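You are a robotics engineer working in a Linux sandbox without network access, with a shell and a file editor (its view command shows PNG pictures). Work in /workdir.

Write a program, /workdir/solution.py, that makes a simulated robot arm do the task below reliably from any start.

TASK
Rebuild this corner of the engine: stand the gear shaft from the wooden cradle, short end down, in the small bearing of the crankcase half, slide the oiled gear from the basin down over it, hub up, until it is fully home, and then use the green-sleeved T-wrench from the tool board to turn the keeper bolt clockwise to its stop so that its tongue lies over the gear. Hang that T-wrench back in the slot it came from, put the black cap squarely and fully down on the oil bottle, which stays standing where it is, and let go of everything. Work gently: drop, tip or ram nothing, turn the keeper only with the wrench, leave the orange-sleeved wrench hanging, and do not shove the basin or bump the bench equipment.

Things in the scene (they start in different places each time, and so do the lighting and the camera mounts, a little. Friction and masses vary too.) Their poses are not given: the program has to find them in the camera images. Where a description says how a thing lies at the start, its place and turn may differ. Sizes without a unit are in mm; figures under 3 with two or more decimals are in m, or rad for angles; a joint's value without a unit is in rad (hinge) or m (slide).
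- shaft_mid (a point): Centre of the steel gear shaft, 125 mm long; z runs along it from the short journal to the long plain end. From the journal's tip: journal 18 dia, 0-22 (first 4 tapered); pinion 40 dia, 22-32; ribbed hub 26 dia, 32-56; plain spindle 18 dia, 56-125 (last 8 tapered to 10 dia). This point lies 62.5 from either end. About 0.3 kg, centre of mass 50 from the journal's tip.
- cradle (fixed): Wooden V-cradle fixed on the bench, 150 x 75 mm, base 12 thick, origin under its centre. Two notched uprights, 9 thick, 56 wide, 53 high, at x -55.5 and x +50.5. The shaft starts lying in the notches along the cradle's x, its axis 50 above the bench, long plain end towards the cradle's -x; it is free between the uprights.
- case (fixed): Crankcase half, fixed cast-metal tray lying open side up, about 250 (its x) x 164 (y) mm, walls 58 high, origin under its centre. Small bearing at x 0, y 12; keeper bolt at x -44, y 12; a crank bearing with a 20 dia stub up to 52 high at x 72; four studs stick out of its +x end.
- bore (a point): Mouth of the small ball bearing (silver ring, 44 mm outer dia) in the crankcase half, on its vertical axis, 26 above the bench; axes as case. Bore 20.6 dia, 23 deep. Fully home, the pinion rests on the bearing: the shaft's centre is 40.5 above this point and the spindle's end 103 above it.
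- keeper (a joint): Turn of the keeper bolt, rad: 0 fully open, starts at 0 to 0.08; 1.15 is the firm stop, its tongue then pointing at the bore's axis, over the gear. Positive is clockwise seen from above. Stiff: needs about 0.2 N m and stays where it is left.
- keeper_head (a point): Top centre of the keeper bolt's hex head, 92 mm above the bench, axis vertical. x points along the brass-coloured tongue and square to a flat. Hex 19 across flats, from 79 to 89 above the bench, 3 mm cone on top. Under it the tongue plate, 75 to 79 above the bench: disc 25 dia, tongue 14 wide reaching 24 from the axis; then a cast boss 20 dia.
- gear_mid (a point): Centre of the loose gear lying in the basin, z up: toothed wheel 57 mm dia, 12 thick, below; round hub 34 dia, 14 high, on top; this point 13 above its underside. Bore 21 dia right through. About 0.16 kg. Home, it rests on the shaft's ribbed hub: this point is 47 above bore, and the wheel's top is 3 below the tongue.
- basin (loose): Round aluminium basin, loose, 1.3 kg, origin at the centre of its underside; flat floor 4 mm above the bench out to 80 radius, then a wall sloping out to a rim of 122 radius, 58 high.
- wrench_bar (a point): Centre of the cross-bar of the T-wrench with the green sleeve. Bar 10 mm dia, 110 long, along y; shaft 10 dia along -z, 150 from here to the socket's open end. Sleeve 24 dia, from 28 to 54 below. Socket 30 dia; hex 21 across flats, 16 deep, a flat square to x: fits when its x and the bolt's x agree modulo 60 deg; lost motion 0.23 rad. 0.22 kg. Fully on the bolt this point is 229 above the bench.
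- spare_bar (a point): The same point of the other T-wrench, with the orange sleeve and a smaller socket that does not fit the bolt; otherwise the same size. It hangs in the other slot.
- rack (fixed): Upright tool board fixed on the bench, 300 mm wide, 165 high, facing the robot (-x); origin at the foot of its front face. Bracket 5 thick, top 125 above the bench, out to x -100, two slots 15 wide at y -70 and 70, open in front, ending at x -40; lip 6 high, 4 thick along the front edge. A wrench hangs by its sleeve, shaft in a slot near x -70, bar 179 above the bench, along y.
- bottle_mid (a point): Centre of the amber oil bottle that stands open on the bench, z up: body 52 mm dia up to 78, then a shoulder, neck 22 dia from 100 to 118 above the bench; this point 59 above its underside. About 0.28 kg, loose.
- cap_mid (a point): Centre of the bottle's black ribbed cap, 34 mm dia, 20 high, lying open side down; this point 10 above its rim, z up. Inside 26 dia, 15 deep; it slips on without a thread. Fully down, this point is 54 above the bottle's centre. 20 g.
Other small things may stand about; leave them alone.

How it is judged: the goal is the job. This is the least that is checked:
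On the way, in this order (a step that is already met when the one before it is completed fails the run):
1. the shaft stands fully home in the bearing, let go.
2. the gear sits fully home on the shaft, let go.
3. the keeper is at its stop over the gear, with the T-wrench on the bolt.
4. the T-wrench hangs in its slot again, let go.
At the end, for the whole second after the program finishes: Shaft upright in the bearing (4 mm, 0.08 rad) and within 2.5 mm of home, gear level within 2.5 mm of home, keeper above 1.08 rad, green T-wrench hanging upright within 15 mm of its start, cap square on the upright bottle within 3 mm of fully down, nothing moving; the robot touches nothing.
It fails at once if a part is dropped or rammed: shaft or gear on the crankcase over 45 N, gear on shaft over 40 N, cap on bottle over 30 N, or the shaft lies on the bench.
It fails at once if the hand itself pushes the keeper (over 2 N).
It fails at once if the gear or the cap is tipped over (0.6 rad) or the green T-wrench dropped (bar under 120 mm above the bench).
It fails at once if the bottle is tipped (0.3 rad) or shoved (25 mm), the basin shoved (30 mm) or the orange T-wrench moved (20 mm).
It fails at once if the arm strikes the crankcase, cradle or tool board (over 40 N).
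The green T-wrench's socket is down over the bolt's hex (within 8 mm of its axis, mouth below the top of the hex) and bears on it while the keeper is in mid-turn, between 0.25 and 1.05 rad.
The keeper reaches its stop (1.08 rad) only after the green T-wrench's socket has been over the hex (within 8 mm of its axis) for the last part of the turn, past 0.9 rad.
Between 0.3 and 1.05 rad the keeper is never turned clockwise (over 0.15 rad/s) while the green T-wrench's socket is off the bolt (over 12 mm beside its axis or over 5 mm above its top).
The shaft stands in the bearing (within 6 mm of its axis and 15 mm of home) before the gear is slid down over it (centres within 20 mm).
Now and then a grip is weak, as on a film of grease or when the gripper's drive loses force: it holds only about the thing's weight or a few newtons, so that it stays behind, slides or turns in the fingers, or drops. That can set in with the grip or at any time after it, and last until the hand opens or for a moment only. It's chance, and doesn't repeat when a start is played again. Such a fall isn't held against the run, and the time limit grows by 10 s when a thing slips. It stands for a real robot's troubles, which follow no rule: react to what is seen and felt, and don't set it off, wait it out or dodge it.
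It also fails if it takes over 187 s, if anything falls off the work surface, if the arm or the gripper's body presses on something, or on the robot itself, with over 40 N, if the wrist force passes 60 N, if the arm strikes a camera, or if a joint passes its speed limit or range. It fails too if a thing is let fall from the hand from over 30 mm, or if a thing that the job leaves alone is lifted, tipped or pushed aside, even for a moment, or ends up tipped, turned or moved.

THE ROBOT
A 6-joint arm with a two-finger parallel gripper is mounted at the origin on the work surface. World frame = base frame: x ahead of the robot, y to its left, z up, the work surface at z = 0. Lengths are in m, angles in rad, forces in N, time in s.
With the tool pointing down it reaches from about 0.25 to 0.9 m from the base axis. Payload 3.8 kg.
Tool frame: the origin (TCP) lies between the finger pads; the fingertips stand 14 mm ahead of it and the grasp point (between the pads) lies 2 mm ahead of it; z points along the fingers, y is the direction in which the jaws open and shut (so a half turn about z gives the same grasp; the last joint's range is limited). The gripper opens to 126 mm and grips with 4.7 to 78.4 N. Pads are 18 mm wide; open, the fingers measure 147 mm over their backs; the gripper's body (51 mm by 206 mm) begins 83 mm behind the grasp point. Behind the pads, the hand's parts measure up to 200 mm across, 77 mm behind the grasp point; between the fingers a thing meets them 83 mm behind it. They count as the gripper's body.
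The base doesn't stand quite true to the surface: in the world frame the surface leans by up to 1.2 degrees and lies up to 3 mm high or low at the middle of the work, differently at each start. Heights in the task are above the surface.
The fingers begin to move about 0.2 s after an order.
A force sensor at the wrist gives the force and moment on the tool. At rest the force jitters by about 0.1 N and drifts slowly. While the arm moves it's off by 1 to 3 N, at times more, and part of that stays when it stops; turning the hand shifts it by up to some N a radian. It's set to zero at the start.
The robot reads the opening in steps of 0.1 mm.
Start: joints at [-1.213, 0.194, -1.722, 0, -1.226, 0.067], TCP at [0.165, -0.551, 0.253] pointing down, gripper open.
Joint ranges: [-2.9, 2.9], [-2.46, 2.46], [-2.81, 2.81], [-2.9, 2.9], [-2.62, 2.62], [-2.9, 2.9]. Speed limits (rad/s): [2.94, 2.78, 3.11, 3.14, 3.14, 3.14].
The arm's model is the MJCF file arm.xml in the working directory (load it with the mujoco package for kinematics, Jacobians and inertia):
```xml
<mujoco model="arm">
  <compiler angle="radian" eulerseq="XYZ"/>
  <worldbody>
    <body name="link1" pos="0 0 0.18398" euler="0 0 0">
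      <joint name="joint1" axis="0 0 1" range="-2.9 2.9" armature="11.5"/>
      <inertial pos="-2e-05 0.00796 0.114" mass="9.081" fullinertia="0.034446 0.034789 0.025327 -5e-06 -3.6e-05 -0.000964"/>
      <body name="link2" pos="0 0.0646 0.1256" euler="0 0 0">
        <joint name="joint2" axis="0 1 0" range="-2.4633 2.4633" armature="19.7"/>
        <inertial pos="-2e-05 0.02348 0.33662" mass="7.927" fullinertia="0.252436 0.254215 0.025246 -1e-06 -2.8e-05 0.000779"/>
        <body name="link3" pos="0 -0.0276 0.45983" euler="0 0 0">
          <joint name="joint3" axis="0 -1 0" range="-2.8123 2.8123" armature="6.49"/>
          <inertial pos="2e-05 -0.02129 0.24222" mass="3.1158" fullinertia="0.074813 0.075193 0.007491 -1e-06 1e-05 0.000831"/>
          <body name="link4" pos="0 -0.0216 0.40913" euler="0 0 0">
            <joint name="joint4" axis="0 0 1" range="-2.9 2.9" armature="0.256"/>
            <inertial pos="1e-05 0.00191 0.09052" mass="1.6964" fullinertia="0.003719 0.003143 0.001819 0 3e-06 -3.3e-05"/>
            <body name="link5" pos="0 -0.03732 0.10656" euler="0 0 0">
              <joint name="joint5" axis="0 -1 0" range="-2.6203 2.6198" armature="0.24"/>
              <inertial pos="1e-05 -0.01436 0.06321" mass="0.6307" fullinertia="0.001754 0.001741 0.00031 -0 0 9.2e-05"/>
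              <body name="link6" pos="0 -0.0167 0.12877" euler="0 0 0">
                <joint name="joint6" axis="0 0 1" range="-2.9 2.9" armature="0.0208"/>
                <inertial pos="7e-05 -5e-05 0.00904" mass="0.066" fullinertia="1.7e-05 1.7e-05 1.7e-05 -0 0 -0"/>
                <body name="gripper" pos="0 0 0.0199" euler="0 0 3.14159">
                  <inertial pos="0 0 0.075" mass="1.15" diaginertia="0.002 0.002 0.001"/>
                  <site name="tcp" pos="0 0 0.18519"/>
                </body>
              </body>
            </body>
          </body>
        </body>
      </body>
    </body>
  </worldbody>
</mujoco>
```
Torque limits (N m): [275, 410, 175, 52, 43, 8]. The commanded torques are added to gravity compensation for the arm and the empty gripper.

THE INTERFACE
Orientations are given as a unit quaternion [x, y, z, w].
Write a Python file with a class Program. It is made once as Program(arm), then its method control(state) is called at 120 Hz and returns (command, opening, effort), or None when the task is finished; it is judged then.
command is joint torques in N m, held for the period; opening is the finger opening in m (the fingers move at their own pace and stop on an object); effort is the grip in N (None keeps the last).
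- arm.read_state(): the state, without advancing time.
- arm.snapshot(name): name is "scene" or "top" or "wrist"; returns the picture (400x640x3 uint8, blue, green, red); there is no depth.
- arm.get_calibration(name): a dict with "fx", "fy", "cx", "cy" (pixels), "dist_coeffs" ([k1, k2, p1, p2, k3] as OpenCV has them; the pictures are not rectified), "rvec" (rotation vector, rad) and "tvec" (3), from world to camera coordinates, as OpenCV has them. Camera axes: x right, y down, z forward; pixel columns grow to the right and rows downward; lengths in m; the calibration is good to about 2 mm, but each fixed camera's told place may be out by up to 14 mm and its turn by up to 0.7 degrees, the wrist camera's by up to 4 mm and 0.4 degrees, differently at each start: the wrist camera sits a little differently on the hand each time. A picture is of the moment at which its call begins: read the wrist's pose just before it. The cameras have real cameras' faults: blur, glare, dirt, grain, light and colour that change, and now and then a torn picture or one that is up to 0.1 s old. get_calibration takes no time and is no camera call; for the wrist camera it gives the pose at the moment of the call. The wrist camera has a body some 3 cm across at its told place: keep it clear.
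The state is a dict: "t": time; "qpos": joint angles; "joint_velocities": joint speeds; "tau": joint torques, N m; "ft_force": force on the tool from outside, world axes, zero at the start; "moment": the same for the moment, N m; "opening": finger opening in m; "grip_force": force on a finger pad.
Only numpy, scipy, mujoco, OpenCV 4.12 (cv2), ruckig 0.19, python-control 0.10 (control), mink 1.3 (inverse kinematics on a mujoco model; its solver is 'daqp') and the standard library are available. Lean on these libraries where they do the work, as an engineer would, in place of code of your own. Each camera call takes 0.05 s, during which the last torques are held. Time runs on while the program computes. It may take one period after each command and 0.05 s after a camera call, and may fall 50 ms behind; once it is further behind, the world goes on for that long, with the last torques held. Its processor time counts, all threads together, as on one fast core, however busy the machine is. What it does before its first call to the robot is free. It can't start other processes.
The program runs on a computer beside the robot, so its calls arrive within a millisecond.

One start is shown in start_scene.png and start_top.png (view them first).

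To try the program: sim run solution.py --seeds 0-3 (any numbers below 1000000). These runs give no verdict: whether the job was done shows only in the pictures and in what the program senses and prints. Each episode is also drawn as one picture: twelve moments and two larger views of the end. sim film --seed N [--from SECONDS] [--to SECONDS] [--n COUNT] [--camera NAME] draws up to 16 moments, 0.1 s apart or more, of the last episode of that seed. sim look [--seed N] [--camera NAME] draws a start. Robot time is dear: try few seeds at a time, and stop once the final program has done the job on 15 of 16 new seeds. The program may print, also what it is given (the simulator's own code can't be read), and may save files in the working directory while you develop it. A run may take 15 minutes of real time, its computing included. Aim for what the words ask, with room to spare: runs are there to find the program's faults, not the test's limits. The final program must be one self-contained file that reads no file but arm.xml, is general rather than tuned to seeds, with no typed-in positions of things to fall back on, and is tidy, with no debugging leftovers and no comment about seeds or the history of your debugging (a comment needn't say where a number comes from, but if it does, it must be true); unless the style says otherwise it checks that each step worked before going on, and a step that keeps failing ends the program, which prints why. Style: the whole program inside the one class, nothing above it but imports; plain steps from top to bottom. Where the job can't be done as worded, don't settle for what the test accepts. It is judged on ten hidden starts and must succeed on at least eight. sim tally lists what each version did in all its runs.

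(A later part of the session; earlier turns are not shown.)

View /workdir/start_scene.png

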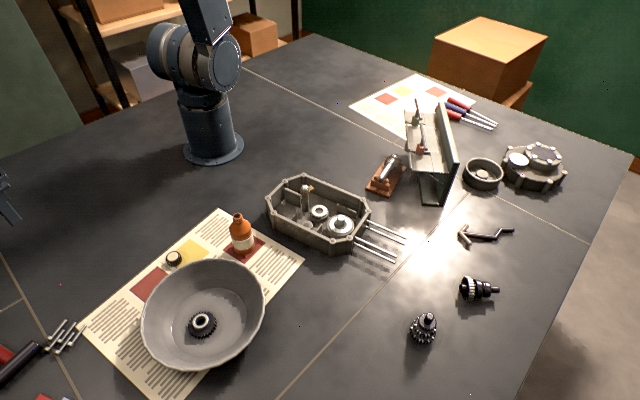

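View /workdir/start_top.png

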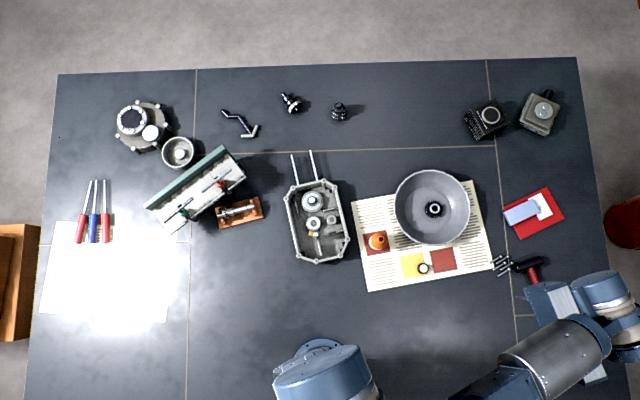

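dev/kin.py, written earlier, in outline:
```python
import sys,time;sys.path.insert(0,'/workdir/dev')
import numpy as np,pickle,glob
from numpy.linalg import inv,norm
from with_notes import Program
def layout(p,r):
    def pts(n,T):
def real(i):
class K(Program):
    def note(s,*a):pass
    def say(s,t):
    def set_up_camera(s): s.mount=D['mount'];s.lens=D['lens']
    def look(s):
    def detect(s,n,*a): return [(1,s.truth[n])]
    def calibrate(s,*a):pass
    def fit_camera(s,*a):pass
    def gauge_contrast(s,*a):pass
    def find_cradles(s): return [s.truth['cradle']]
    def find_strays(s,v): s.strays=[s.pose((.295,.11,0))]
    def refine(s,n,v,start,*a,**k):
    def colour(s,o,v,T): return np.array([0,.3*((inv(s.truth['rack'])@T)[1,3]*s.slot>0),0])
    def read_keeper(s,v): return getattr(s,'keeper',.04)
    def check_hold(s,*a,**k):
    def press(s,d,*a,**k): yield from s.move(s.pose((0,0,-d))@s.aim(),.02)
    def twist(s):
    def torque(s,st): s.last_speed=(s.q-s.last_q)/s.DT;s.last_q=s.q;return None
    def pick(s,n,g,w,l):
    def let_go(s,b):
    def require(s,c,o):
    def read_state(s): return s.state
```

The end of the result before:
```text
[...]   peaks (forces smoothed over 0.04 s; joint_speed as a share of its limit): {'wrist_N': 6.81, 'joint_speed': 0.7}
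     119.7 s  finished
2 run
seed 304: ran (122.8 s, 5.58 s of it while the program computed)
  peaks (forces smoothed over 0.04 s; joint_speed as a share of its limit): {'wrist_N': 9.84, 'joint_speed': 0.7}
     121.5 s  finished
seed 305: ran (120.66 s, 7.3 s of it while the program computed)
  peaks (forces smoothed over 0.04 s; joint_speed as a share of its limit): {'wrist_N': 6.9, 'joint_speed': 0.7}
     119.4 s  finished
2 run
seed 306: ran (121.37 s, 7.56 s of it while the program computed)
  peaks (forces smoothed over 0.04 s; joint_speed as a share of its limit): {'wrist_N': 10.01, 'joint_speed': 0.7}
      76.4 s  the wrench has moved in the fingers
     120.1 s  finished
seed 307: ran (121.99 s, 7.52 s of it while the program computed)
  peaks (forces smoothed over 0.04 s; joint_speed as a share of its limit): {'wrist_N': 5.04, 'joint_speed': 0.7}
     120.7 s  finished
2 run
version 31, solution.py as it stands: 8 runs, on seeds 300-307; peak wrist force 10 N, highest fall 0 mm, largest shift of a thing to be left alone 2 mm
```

```bash
cd /workdir && export OMP_NUM_THREADS=1 OPENBLAS_NUM_THREADS=1; python - <<'E'
import sys;sys.path.insert(0,'dev')
from kin import *
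F=pickle.load(open('dev/distinct.pkl','rb'))+['data/r_230083946.pkl','data/r_230103585.pkl','data/r_232437823.pkl','data/r_232433915.pkl']
def d(t): return (round(1e3*norm((t['cap']-t['basin'])[:2,3])),round(1e3*norm((t['cap']-t['bottle'])[:2,3])))
print(sorted(d(pickle.load(open(f,'rb'))['pics'][9]['things']) for f in F))
p=K(None)
for s in (183,202,144): print(s,d(layout(p,np.random.default_rng(s))))
E
python - <<'E'
import cv2,numpy as np,glob
ims=[]
for s in range(300,308):
    I=cv2.imread(sorted(glob.glob('pics/film_*_%d.png'%s))[-1]);a=cv2.resize(I[675:1000,:600],(480,260));b=I[765:1025,680:1160];ims.append(np.hstack([a,b]))
cv2.imwrite('w.png',np.vstack([np.hstack(ims[i:i+2]) for i in range(0,8,2)]))
E
```

View /workdir/w.png

```text
[(157, 161), (163, 219), (168, 102), (172, 74), (175, 120), (182, 99), (182, 143), (183, 106), (202, 74), (202, 164), (204, 117), (208, 92), (208, 118), (230, 163), (230, 169), (237, 106), (238, 134), (243, 94), (243, 126), (247, 165), (258, 77), (258, 81), (259, 78), (277, 151), (291, 100), (295, 107)]
183 (148, 83)
202 (146, 104)
144 (146, 115)
```

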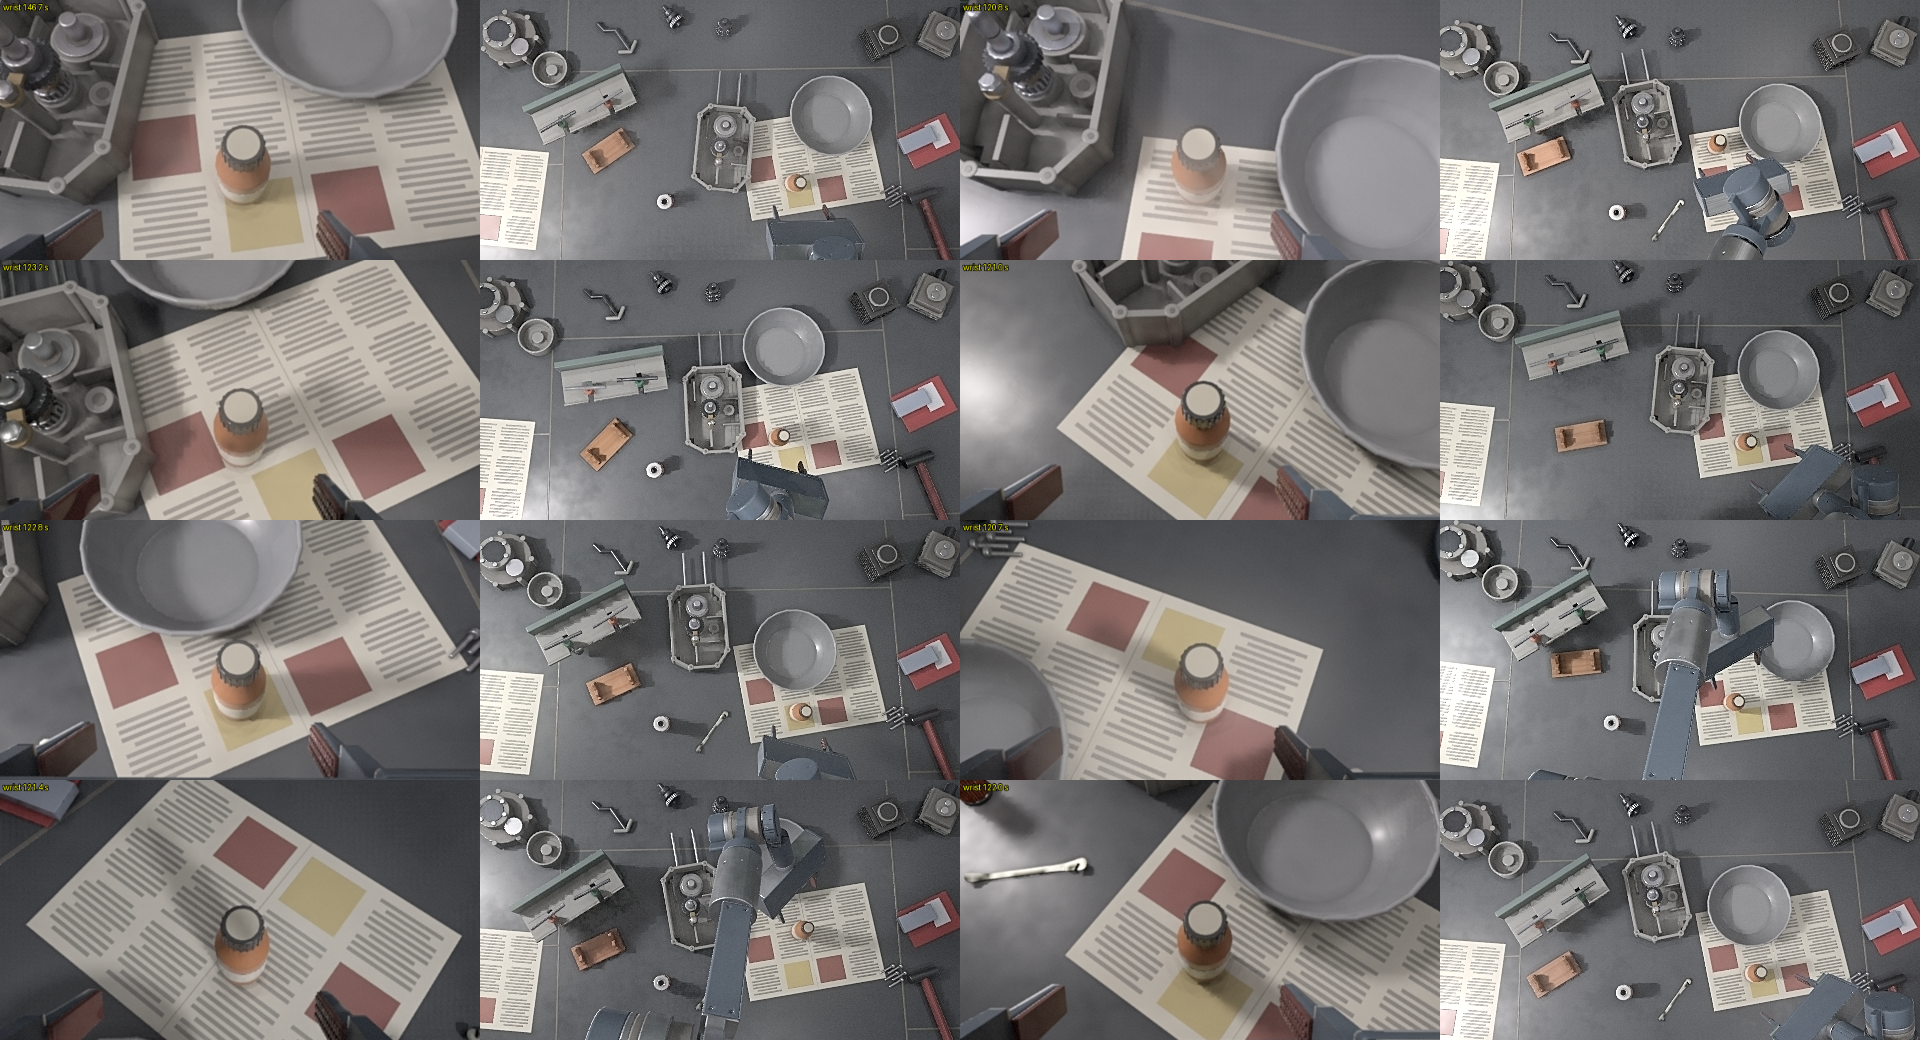

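```bash
cd /workdir && (for r in 308-309 310-311 312-313 314-315; do sim run solution.py --seeds $r > final/$r.txt & done; wait); cat final/308-*.txt final/31*.txt | grep -v " s  \(find\|calib\|stand\|slide\|turn\|cap the\)\|printed\|drawn"; sim tally | tail -1
python - <<'E'
import cv2,numpy as np,glob
ims=[]
for s in range(308,316):
    I=cv2.imread(sorted(glob.glob('pics/film_*_%d.png'%s))[-1]);a=cv2.resize(I[675:1000,:600],(480,260));b=I[765:1025,680:1160];ims.append(np.hstack([a,b]))
cv2.imwrite('w.png',np.vstack([np.hstack(ims[i:i+2]) for i in range(0,8,2)]))
E
```

View /workdir/w.png

```text
seed 308: ran (118.92 s, 6.08 s of it while the program computed)
  peaks (forces smoothed over 0.04 s; joint_speed as a share of its limit): {'wrist_N': 6.28, 'joint_speed': 0.7}
     117.6 s  finished
seed 309: ran (129.31 s, 6.79 s of it while the program computed)
  peaks (forces smoothed over 0.04 s; joint_speed as a share of its limit): {'wrist_N': 18.2, 'joint_speed': 0.7}
      49.8 s  setback: the gear has slipped out of the fingers
     128.0 s  finished
2 run
seed 310: ran (121.93 s, 6.67 s of it while the program computed)
  peaks (forces smoothed over 0.04 s; joint_speed as a share of its limit): {'wrist_N': 6.41, 'joint_speed': 0.7}
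     111.1 s  the cap has moved in the fingers
     120.6 s  finished
seed 311: ran (117.49 s, 6.28 s of it while the program computed)
  peaks (forces smoothed over 0.04 s; joint_speed as a share of its limit): {'wrist_N': 6.34, 'joint_speed': 0.7}
     116.2 s  finished
2 run
seed 312: ran (142.74 s, 11.17 s of it while the program computed)
  peaks (forces smoothed over 0.04 s; joint_speed as a share of its limit): {'wrist_N': 4.95, 'joint_speed': 0.7}
      32.2 s  setback: the grip on the shaft is weak
     141.4 s  finished
seed 313: ran (123.55 s, 6.94 s of it while the program computed)
  peaks (forces smoothed over 0.04 s; joint_speed as a share of its limit): {'wrist_N': 7.7, 'joint_speed': 0.7}
     122.2 s  finished
2 run
seed 314: ran (125.02 s, 7.87 s of it while the program computed)
  peaks (forces smoothed over 0.04 s; joint_speed as a share of its limit): {'wrist_N': 6.2, 'joint_speed': 0.7}
     123.7 s  finished
seed 315: ran (131.96 s, 7.62 s of it while the program computed)
  peaks (forces smoothed over 0.04 s; joint_speed as a share of its limit): {'wrist_N': 5.95, 'joint_speed': 0.7}
      29.3 s  setback: the grip on the shaft is weak
     130.7 s  finished
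2 run
version 31, solution.py as it stands: 16 runs, on seeds 300-315; peak wrist force 18 N, highest fall 0 mm, largest shift of a thing to be left alone 16 mm
```

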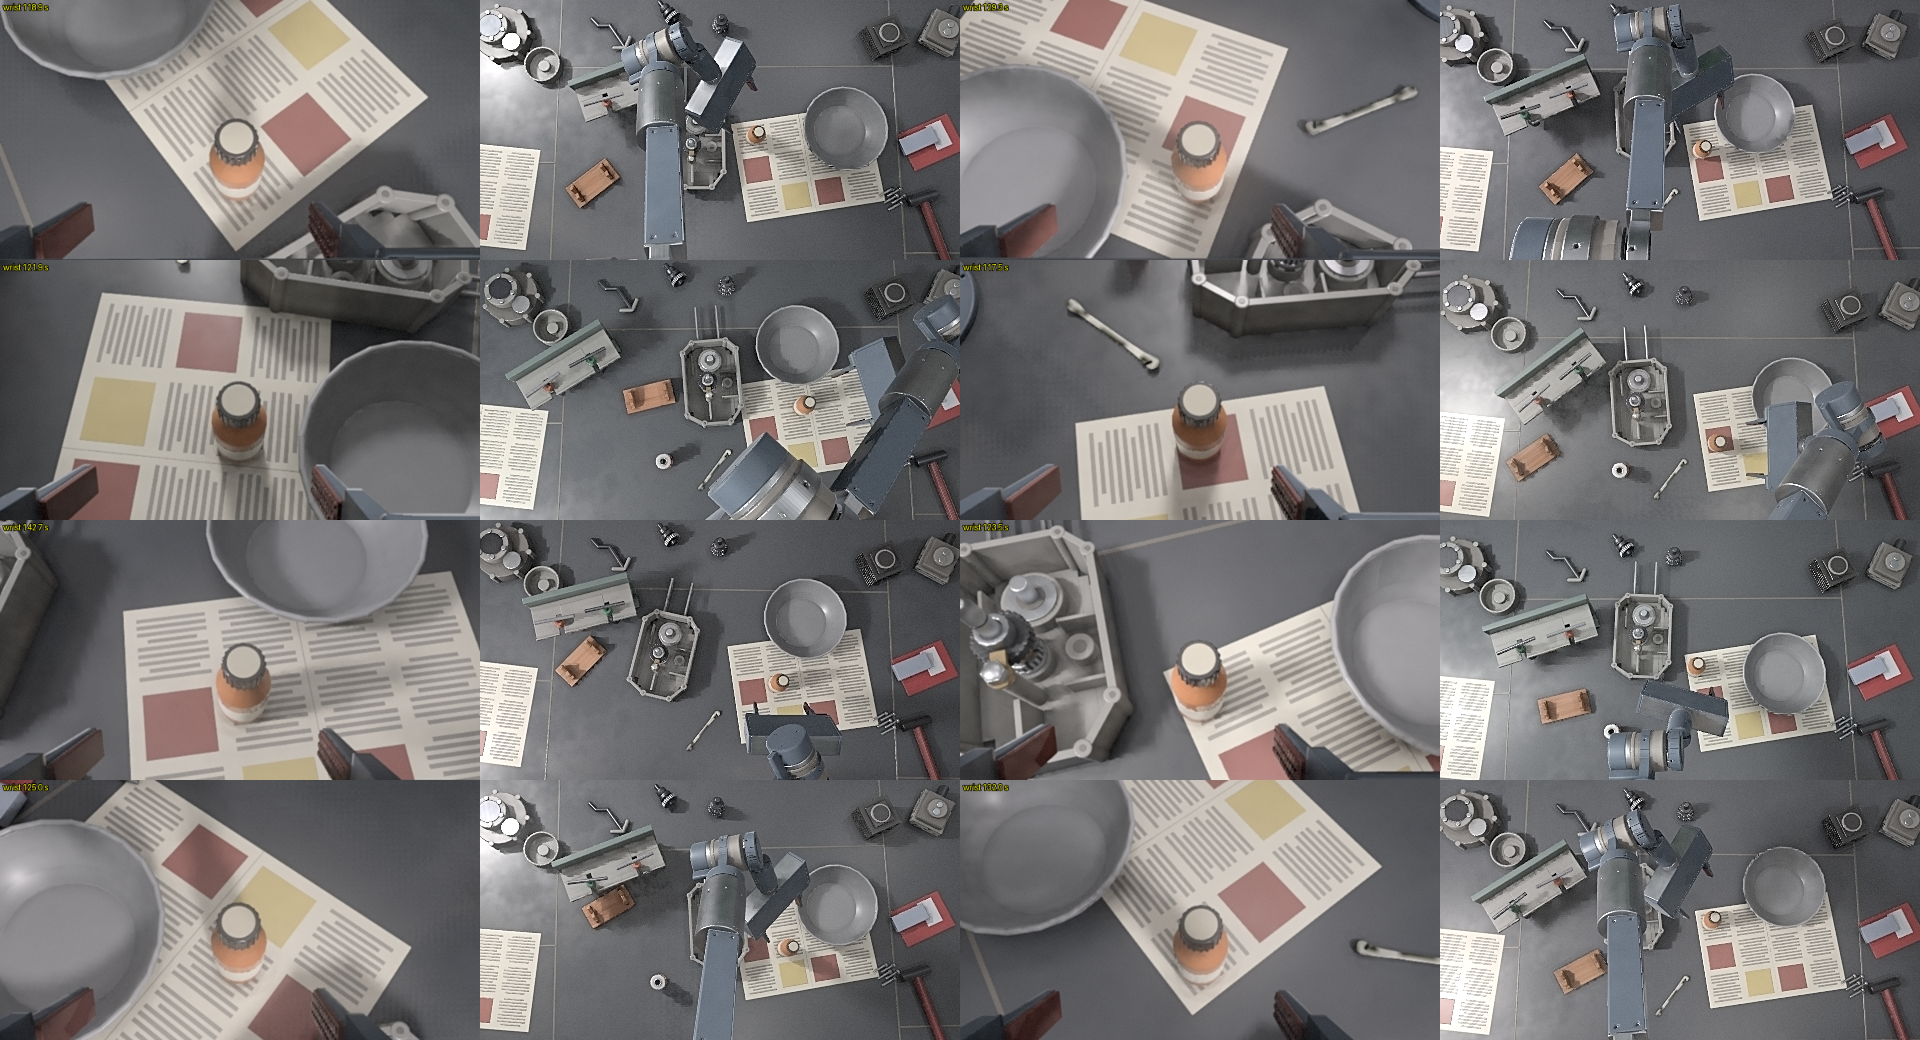

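```bash
cd /workdir && for s in 308 309 310 311 312 313 314 315; do sim film --seed $s --from 0 --to 200 --n 2 --camera top; done; sim film --seed 309 --from 47 --to 52 --n 16 --camera wrist; cat final/308-309.txt | sed -n 12,26p; python - <<'E'
import cv2,glob
for f in sorted(glob.glob('pics/part_*_3*.png')):print(f,cv2.imread(f).shape)
E
```

```text
picture: /workdir/pics/part_13_308.png
picture: /workdir/pics/part_14_309.png
picture: /workdir/pics/part_15_310.png
picture: /workdir/pics/part_16_311.png
picture: /workdir/pics/part_17_312.png
picture: /workdir/pics/part_18_313.png
picture: /workdir/pics/part_19_314.png
picture: /workdir/pics/part_20_315.png
picture: /workdir/pics/part_21_309.png
  peaks (forces smoothed over 0.04 s; joint_speed as a share of its limit): {'wrist_N': 18.2, 'joint_speed': 0.7}
  printed:
       0.0 s  find the things
       5.9 s  calibrate on the crankcase
      17.6 s  stand the shaft in the bearing
      43.2 s  slide the gear home
      49.8 s  setback: the gear has slipped out of the fingers
      50.1 s  slide the gear home
      71.3 s  turn the keeper and hang up the wrench
     107.1 s  cap the bottle
     128.0 s  finished
seed 308 drawn, picture: /workdir/pics/film_88_308.png
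seed 309 drawn, picture: /workdir/pics/film_88_309.png
2 run
pics/part_13_308.png (450, 1200, 3)
pics/part_14_309.png (450, 1200, 3)
pics/part_15_310.png (450, 1200, 3)
pics/part_16_311.png (450, 1200, 3)
pics/part_17_312.png (450, 1200, 3)
pics/part_18_313.png (450, 1200, 3)
pics/part_19_314.png (450, 1200, 3)
pics/part_20_315.png (450, 1200, 3)
pics/part_21_309.png (900, 1200, 3)
```

```bash
cd /workdir && python - <<'E'
import cv2,glob,numpy as np
ims=[]
for k,s in enumerate(range(308,316)):
    I=cv2.imread('pics/part_%d_%d.png'%(13+k,s));a,b=(cv2.cvtColor(x,cv2.COLOR_BGR2GRAY) for x in(I[:,:600],I[:,600:]))
    ims.append(cv2.resize(np.dstack([b,b,a])[100:340,90:470],None,fx=1.7,fy=1.7,interpolation=cv2.INTER_CUBIC));cv2.putText(ims[-1],str(s),(5,20),0,.7,(0,255,255),2)
ims.append(0*ims[0]);cv2.imwrite('w.png',np.vstack([np.hstack(ims[i:i+3]) for i in range(0,9,3)]))
E
```

View /workdir/w.png

View /workdir/pics/part_21_309.png

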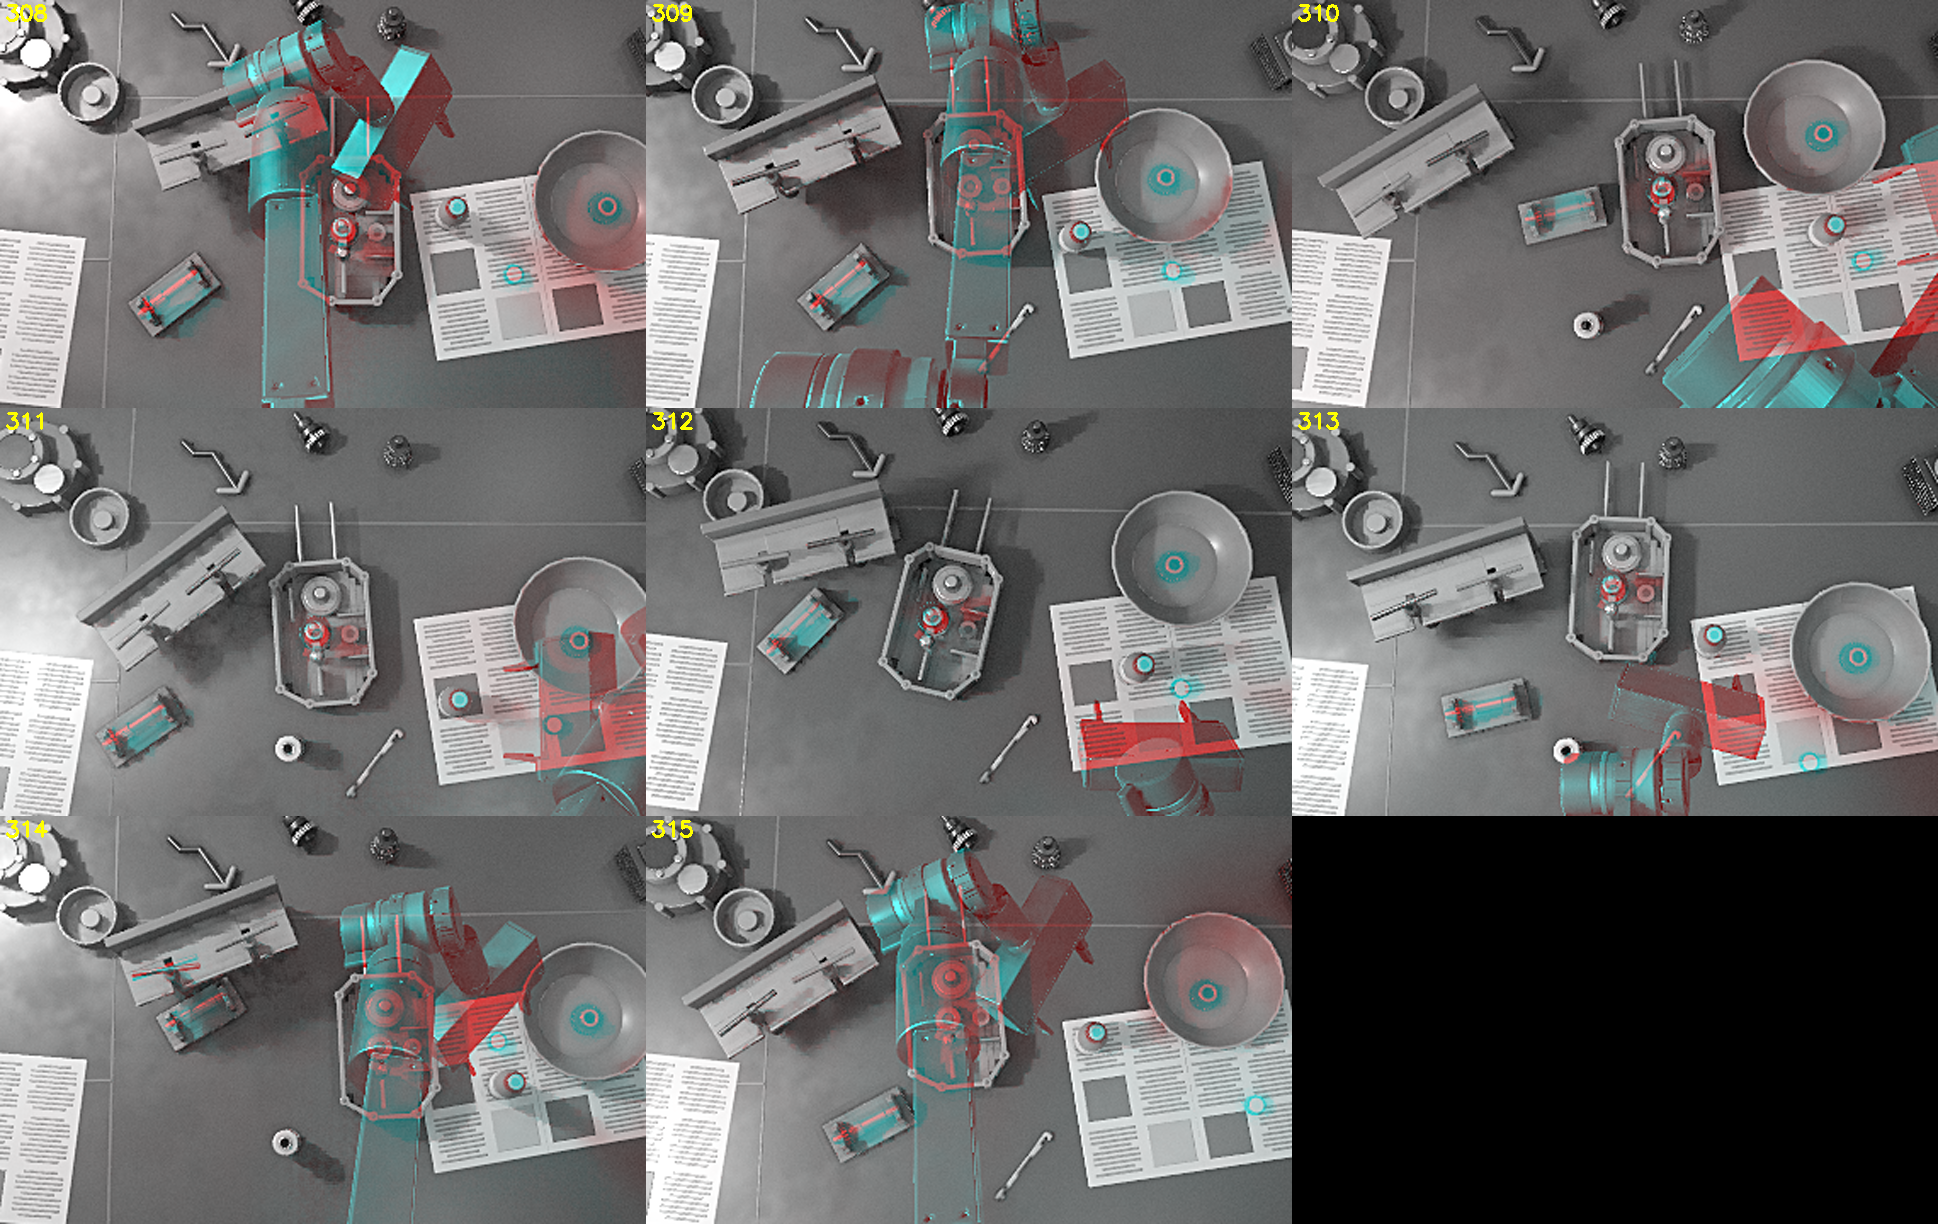

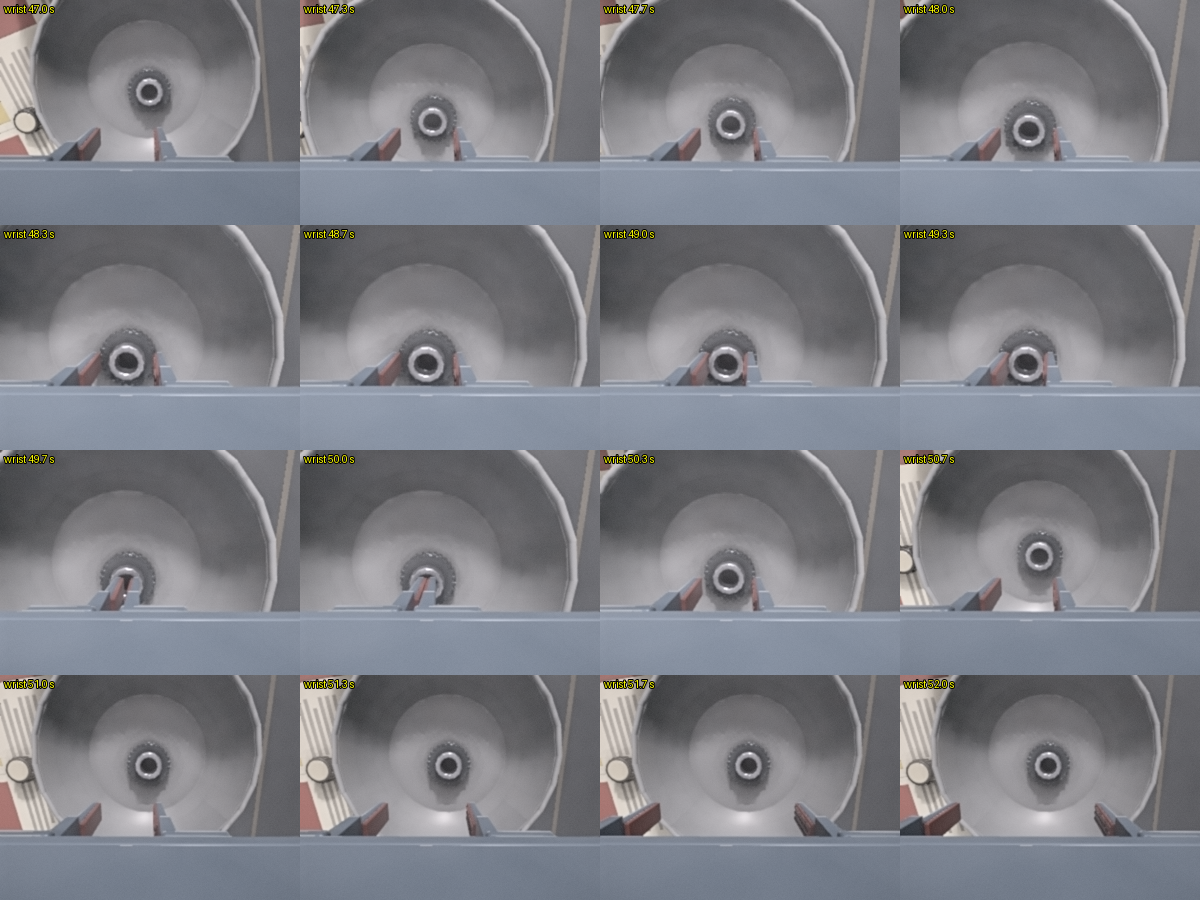

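```bash
cd /workdir && sim film --seed 314 --from 22 --to 33 --n 12 --camera scene; sim film --seed 314 --from 22 --to 33 --n 12 --camera wrist; python - <<'E'
import cv2,glob,numpy as np
a,b=(cv2.imread(f) for f in sorted(glob.glob('pics/part_2[2-9]_314.png')))
h=a.shape[0]//3;T=[cv2.resize(a[r*h+15:r*h+135,c*300+120:c*300+260],(420,360),interpolation=cv2.INTER_CUBIC) for r in range(3) for c in range(4)]
A=np.vstack([np.hstack(T[i:i+4]) for i in (0,4,8)]);cv2.imwrite('w.png',np.vstack([A,cv2.resize(b,(1680,945))]))
E
```

View /workdir/w.png

```text
picture: /workdir/pics/part_22_314.png
picture: /workdir/pics/part_23_314.png
```

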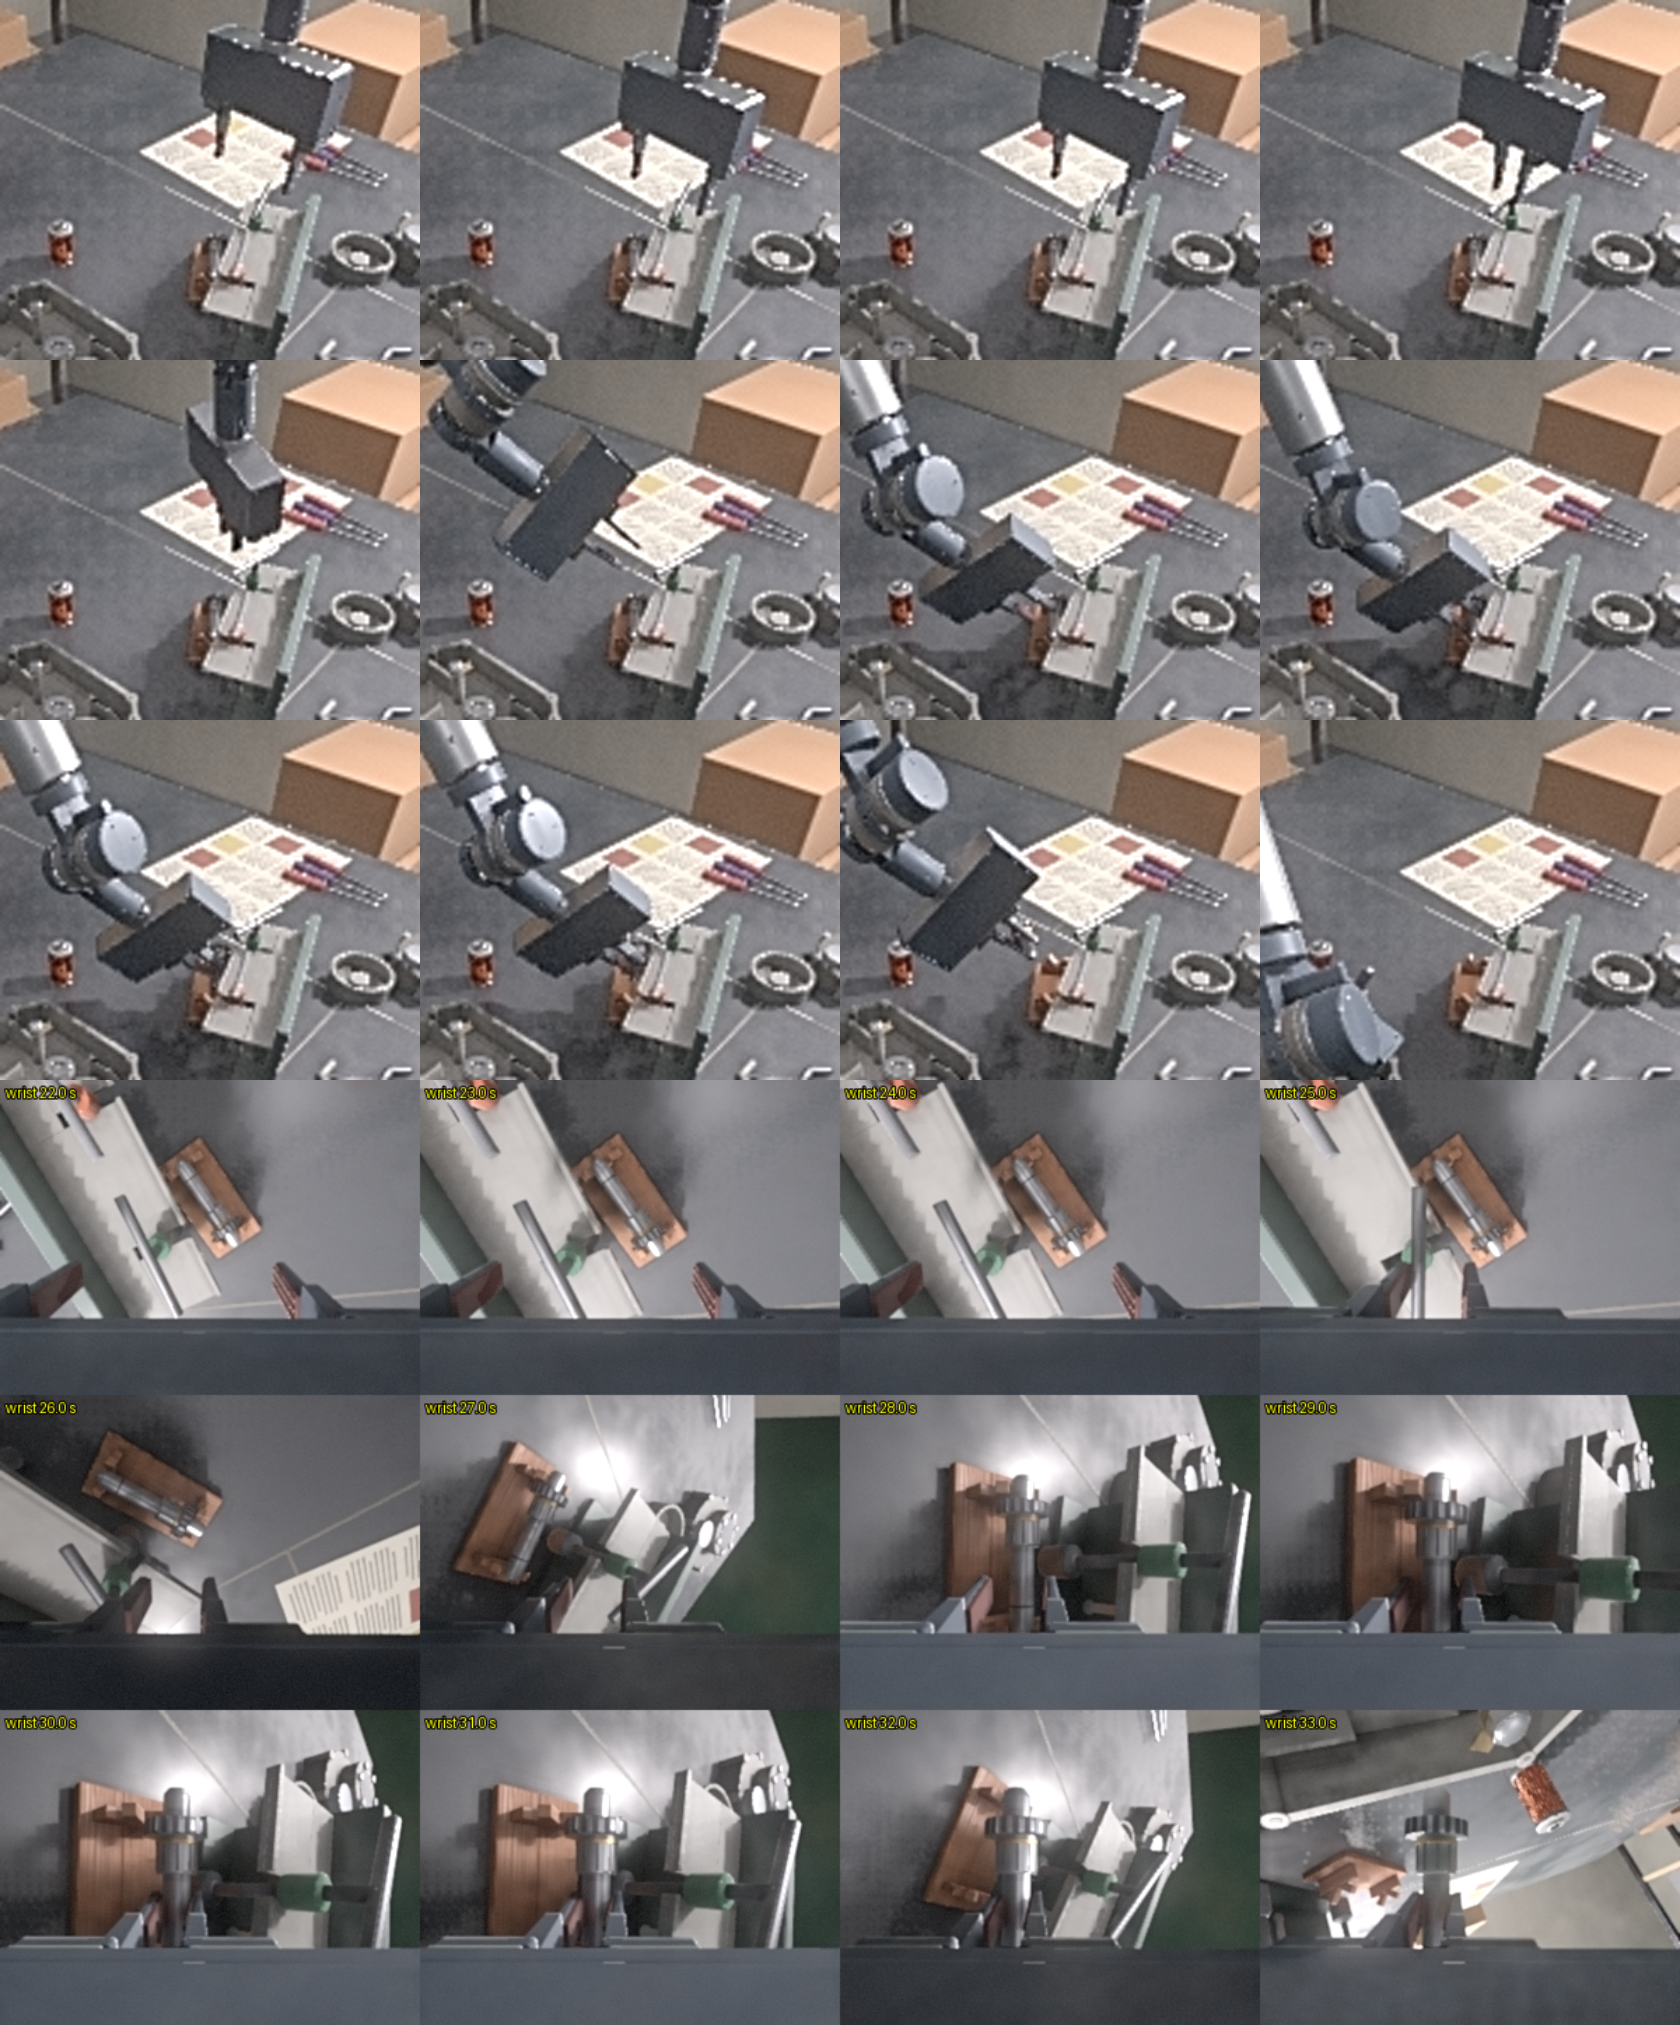

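```bash
cd /workdir && rm -f m.png w.png; python -m pyflakes solution.py; grep -n -i "seed\|debug\|self.note\|pickle\|open(\|TODO" solution.py; python - <<'E'
import ast
print([type(n).__name__ for n in ast.parse(open('solution.py').read()).body])
E
grep -n "from_xml_path\|print(" solution.py; sim tally | tail -1
```

```text
['ImportFrom', 'ImportFrom', 'ImportFrom', 'Import', 'Import', 'Import', 'Import', 'Import', 'ImportFrom', 'ImportFrom', 'ImportFrom', 'ClassDef']
51:        self.model = mujoco.MjModel.from_xml_path("arm.xml")
1316:        print(f"{self.state['t']:6.1f} s  {text}")
version 31, solution.py as it stands: 16 runs, on seeds 300-315; peak wrist force 18 N, highest fall 0 mm, largest shift of a thing to be left alone 16 mm
```

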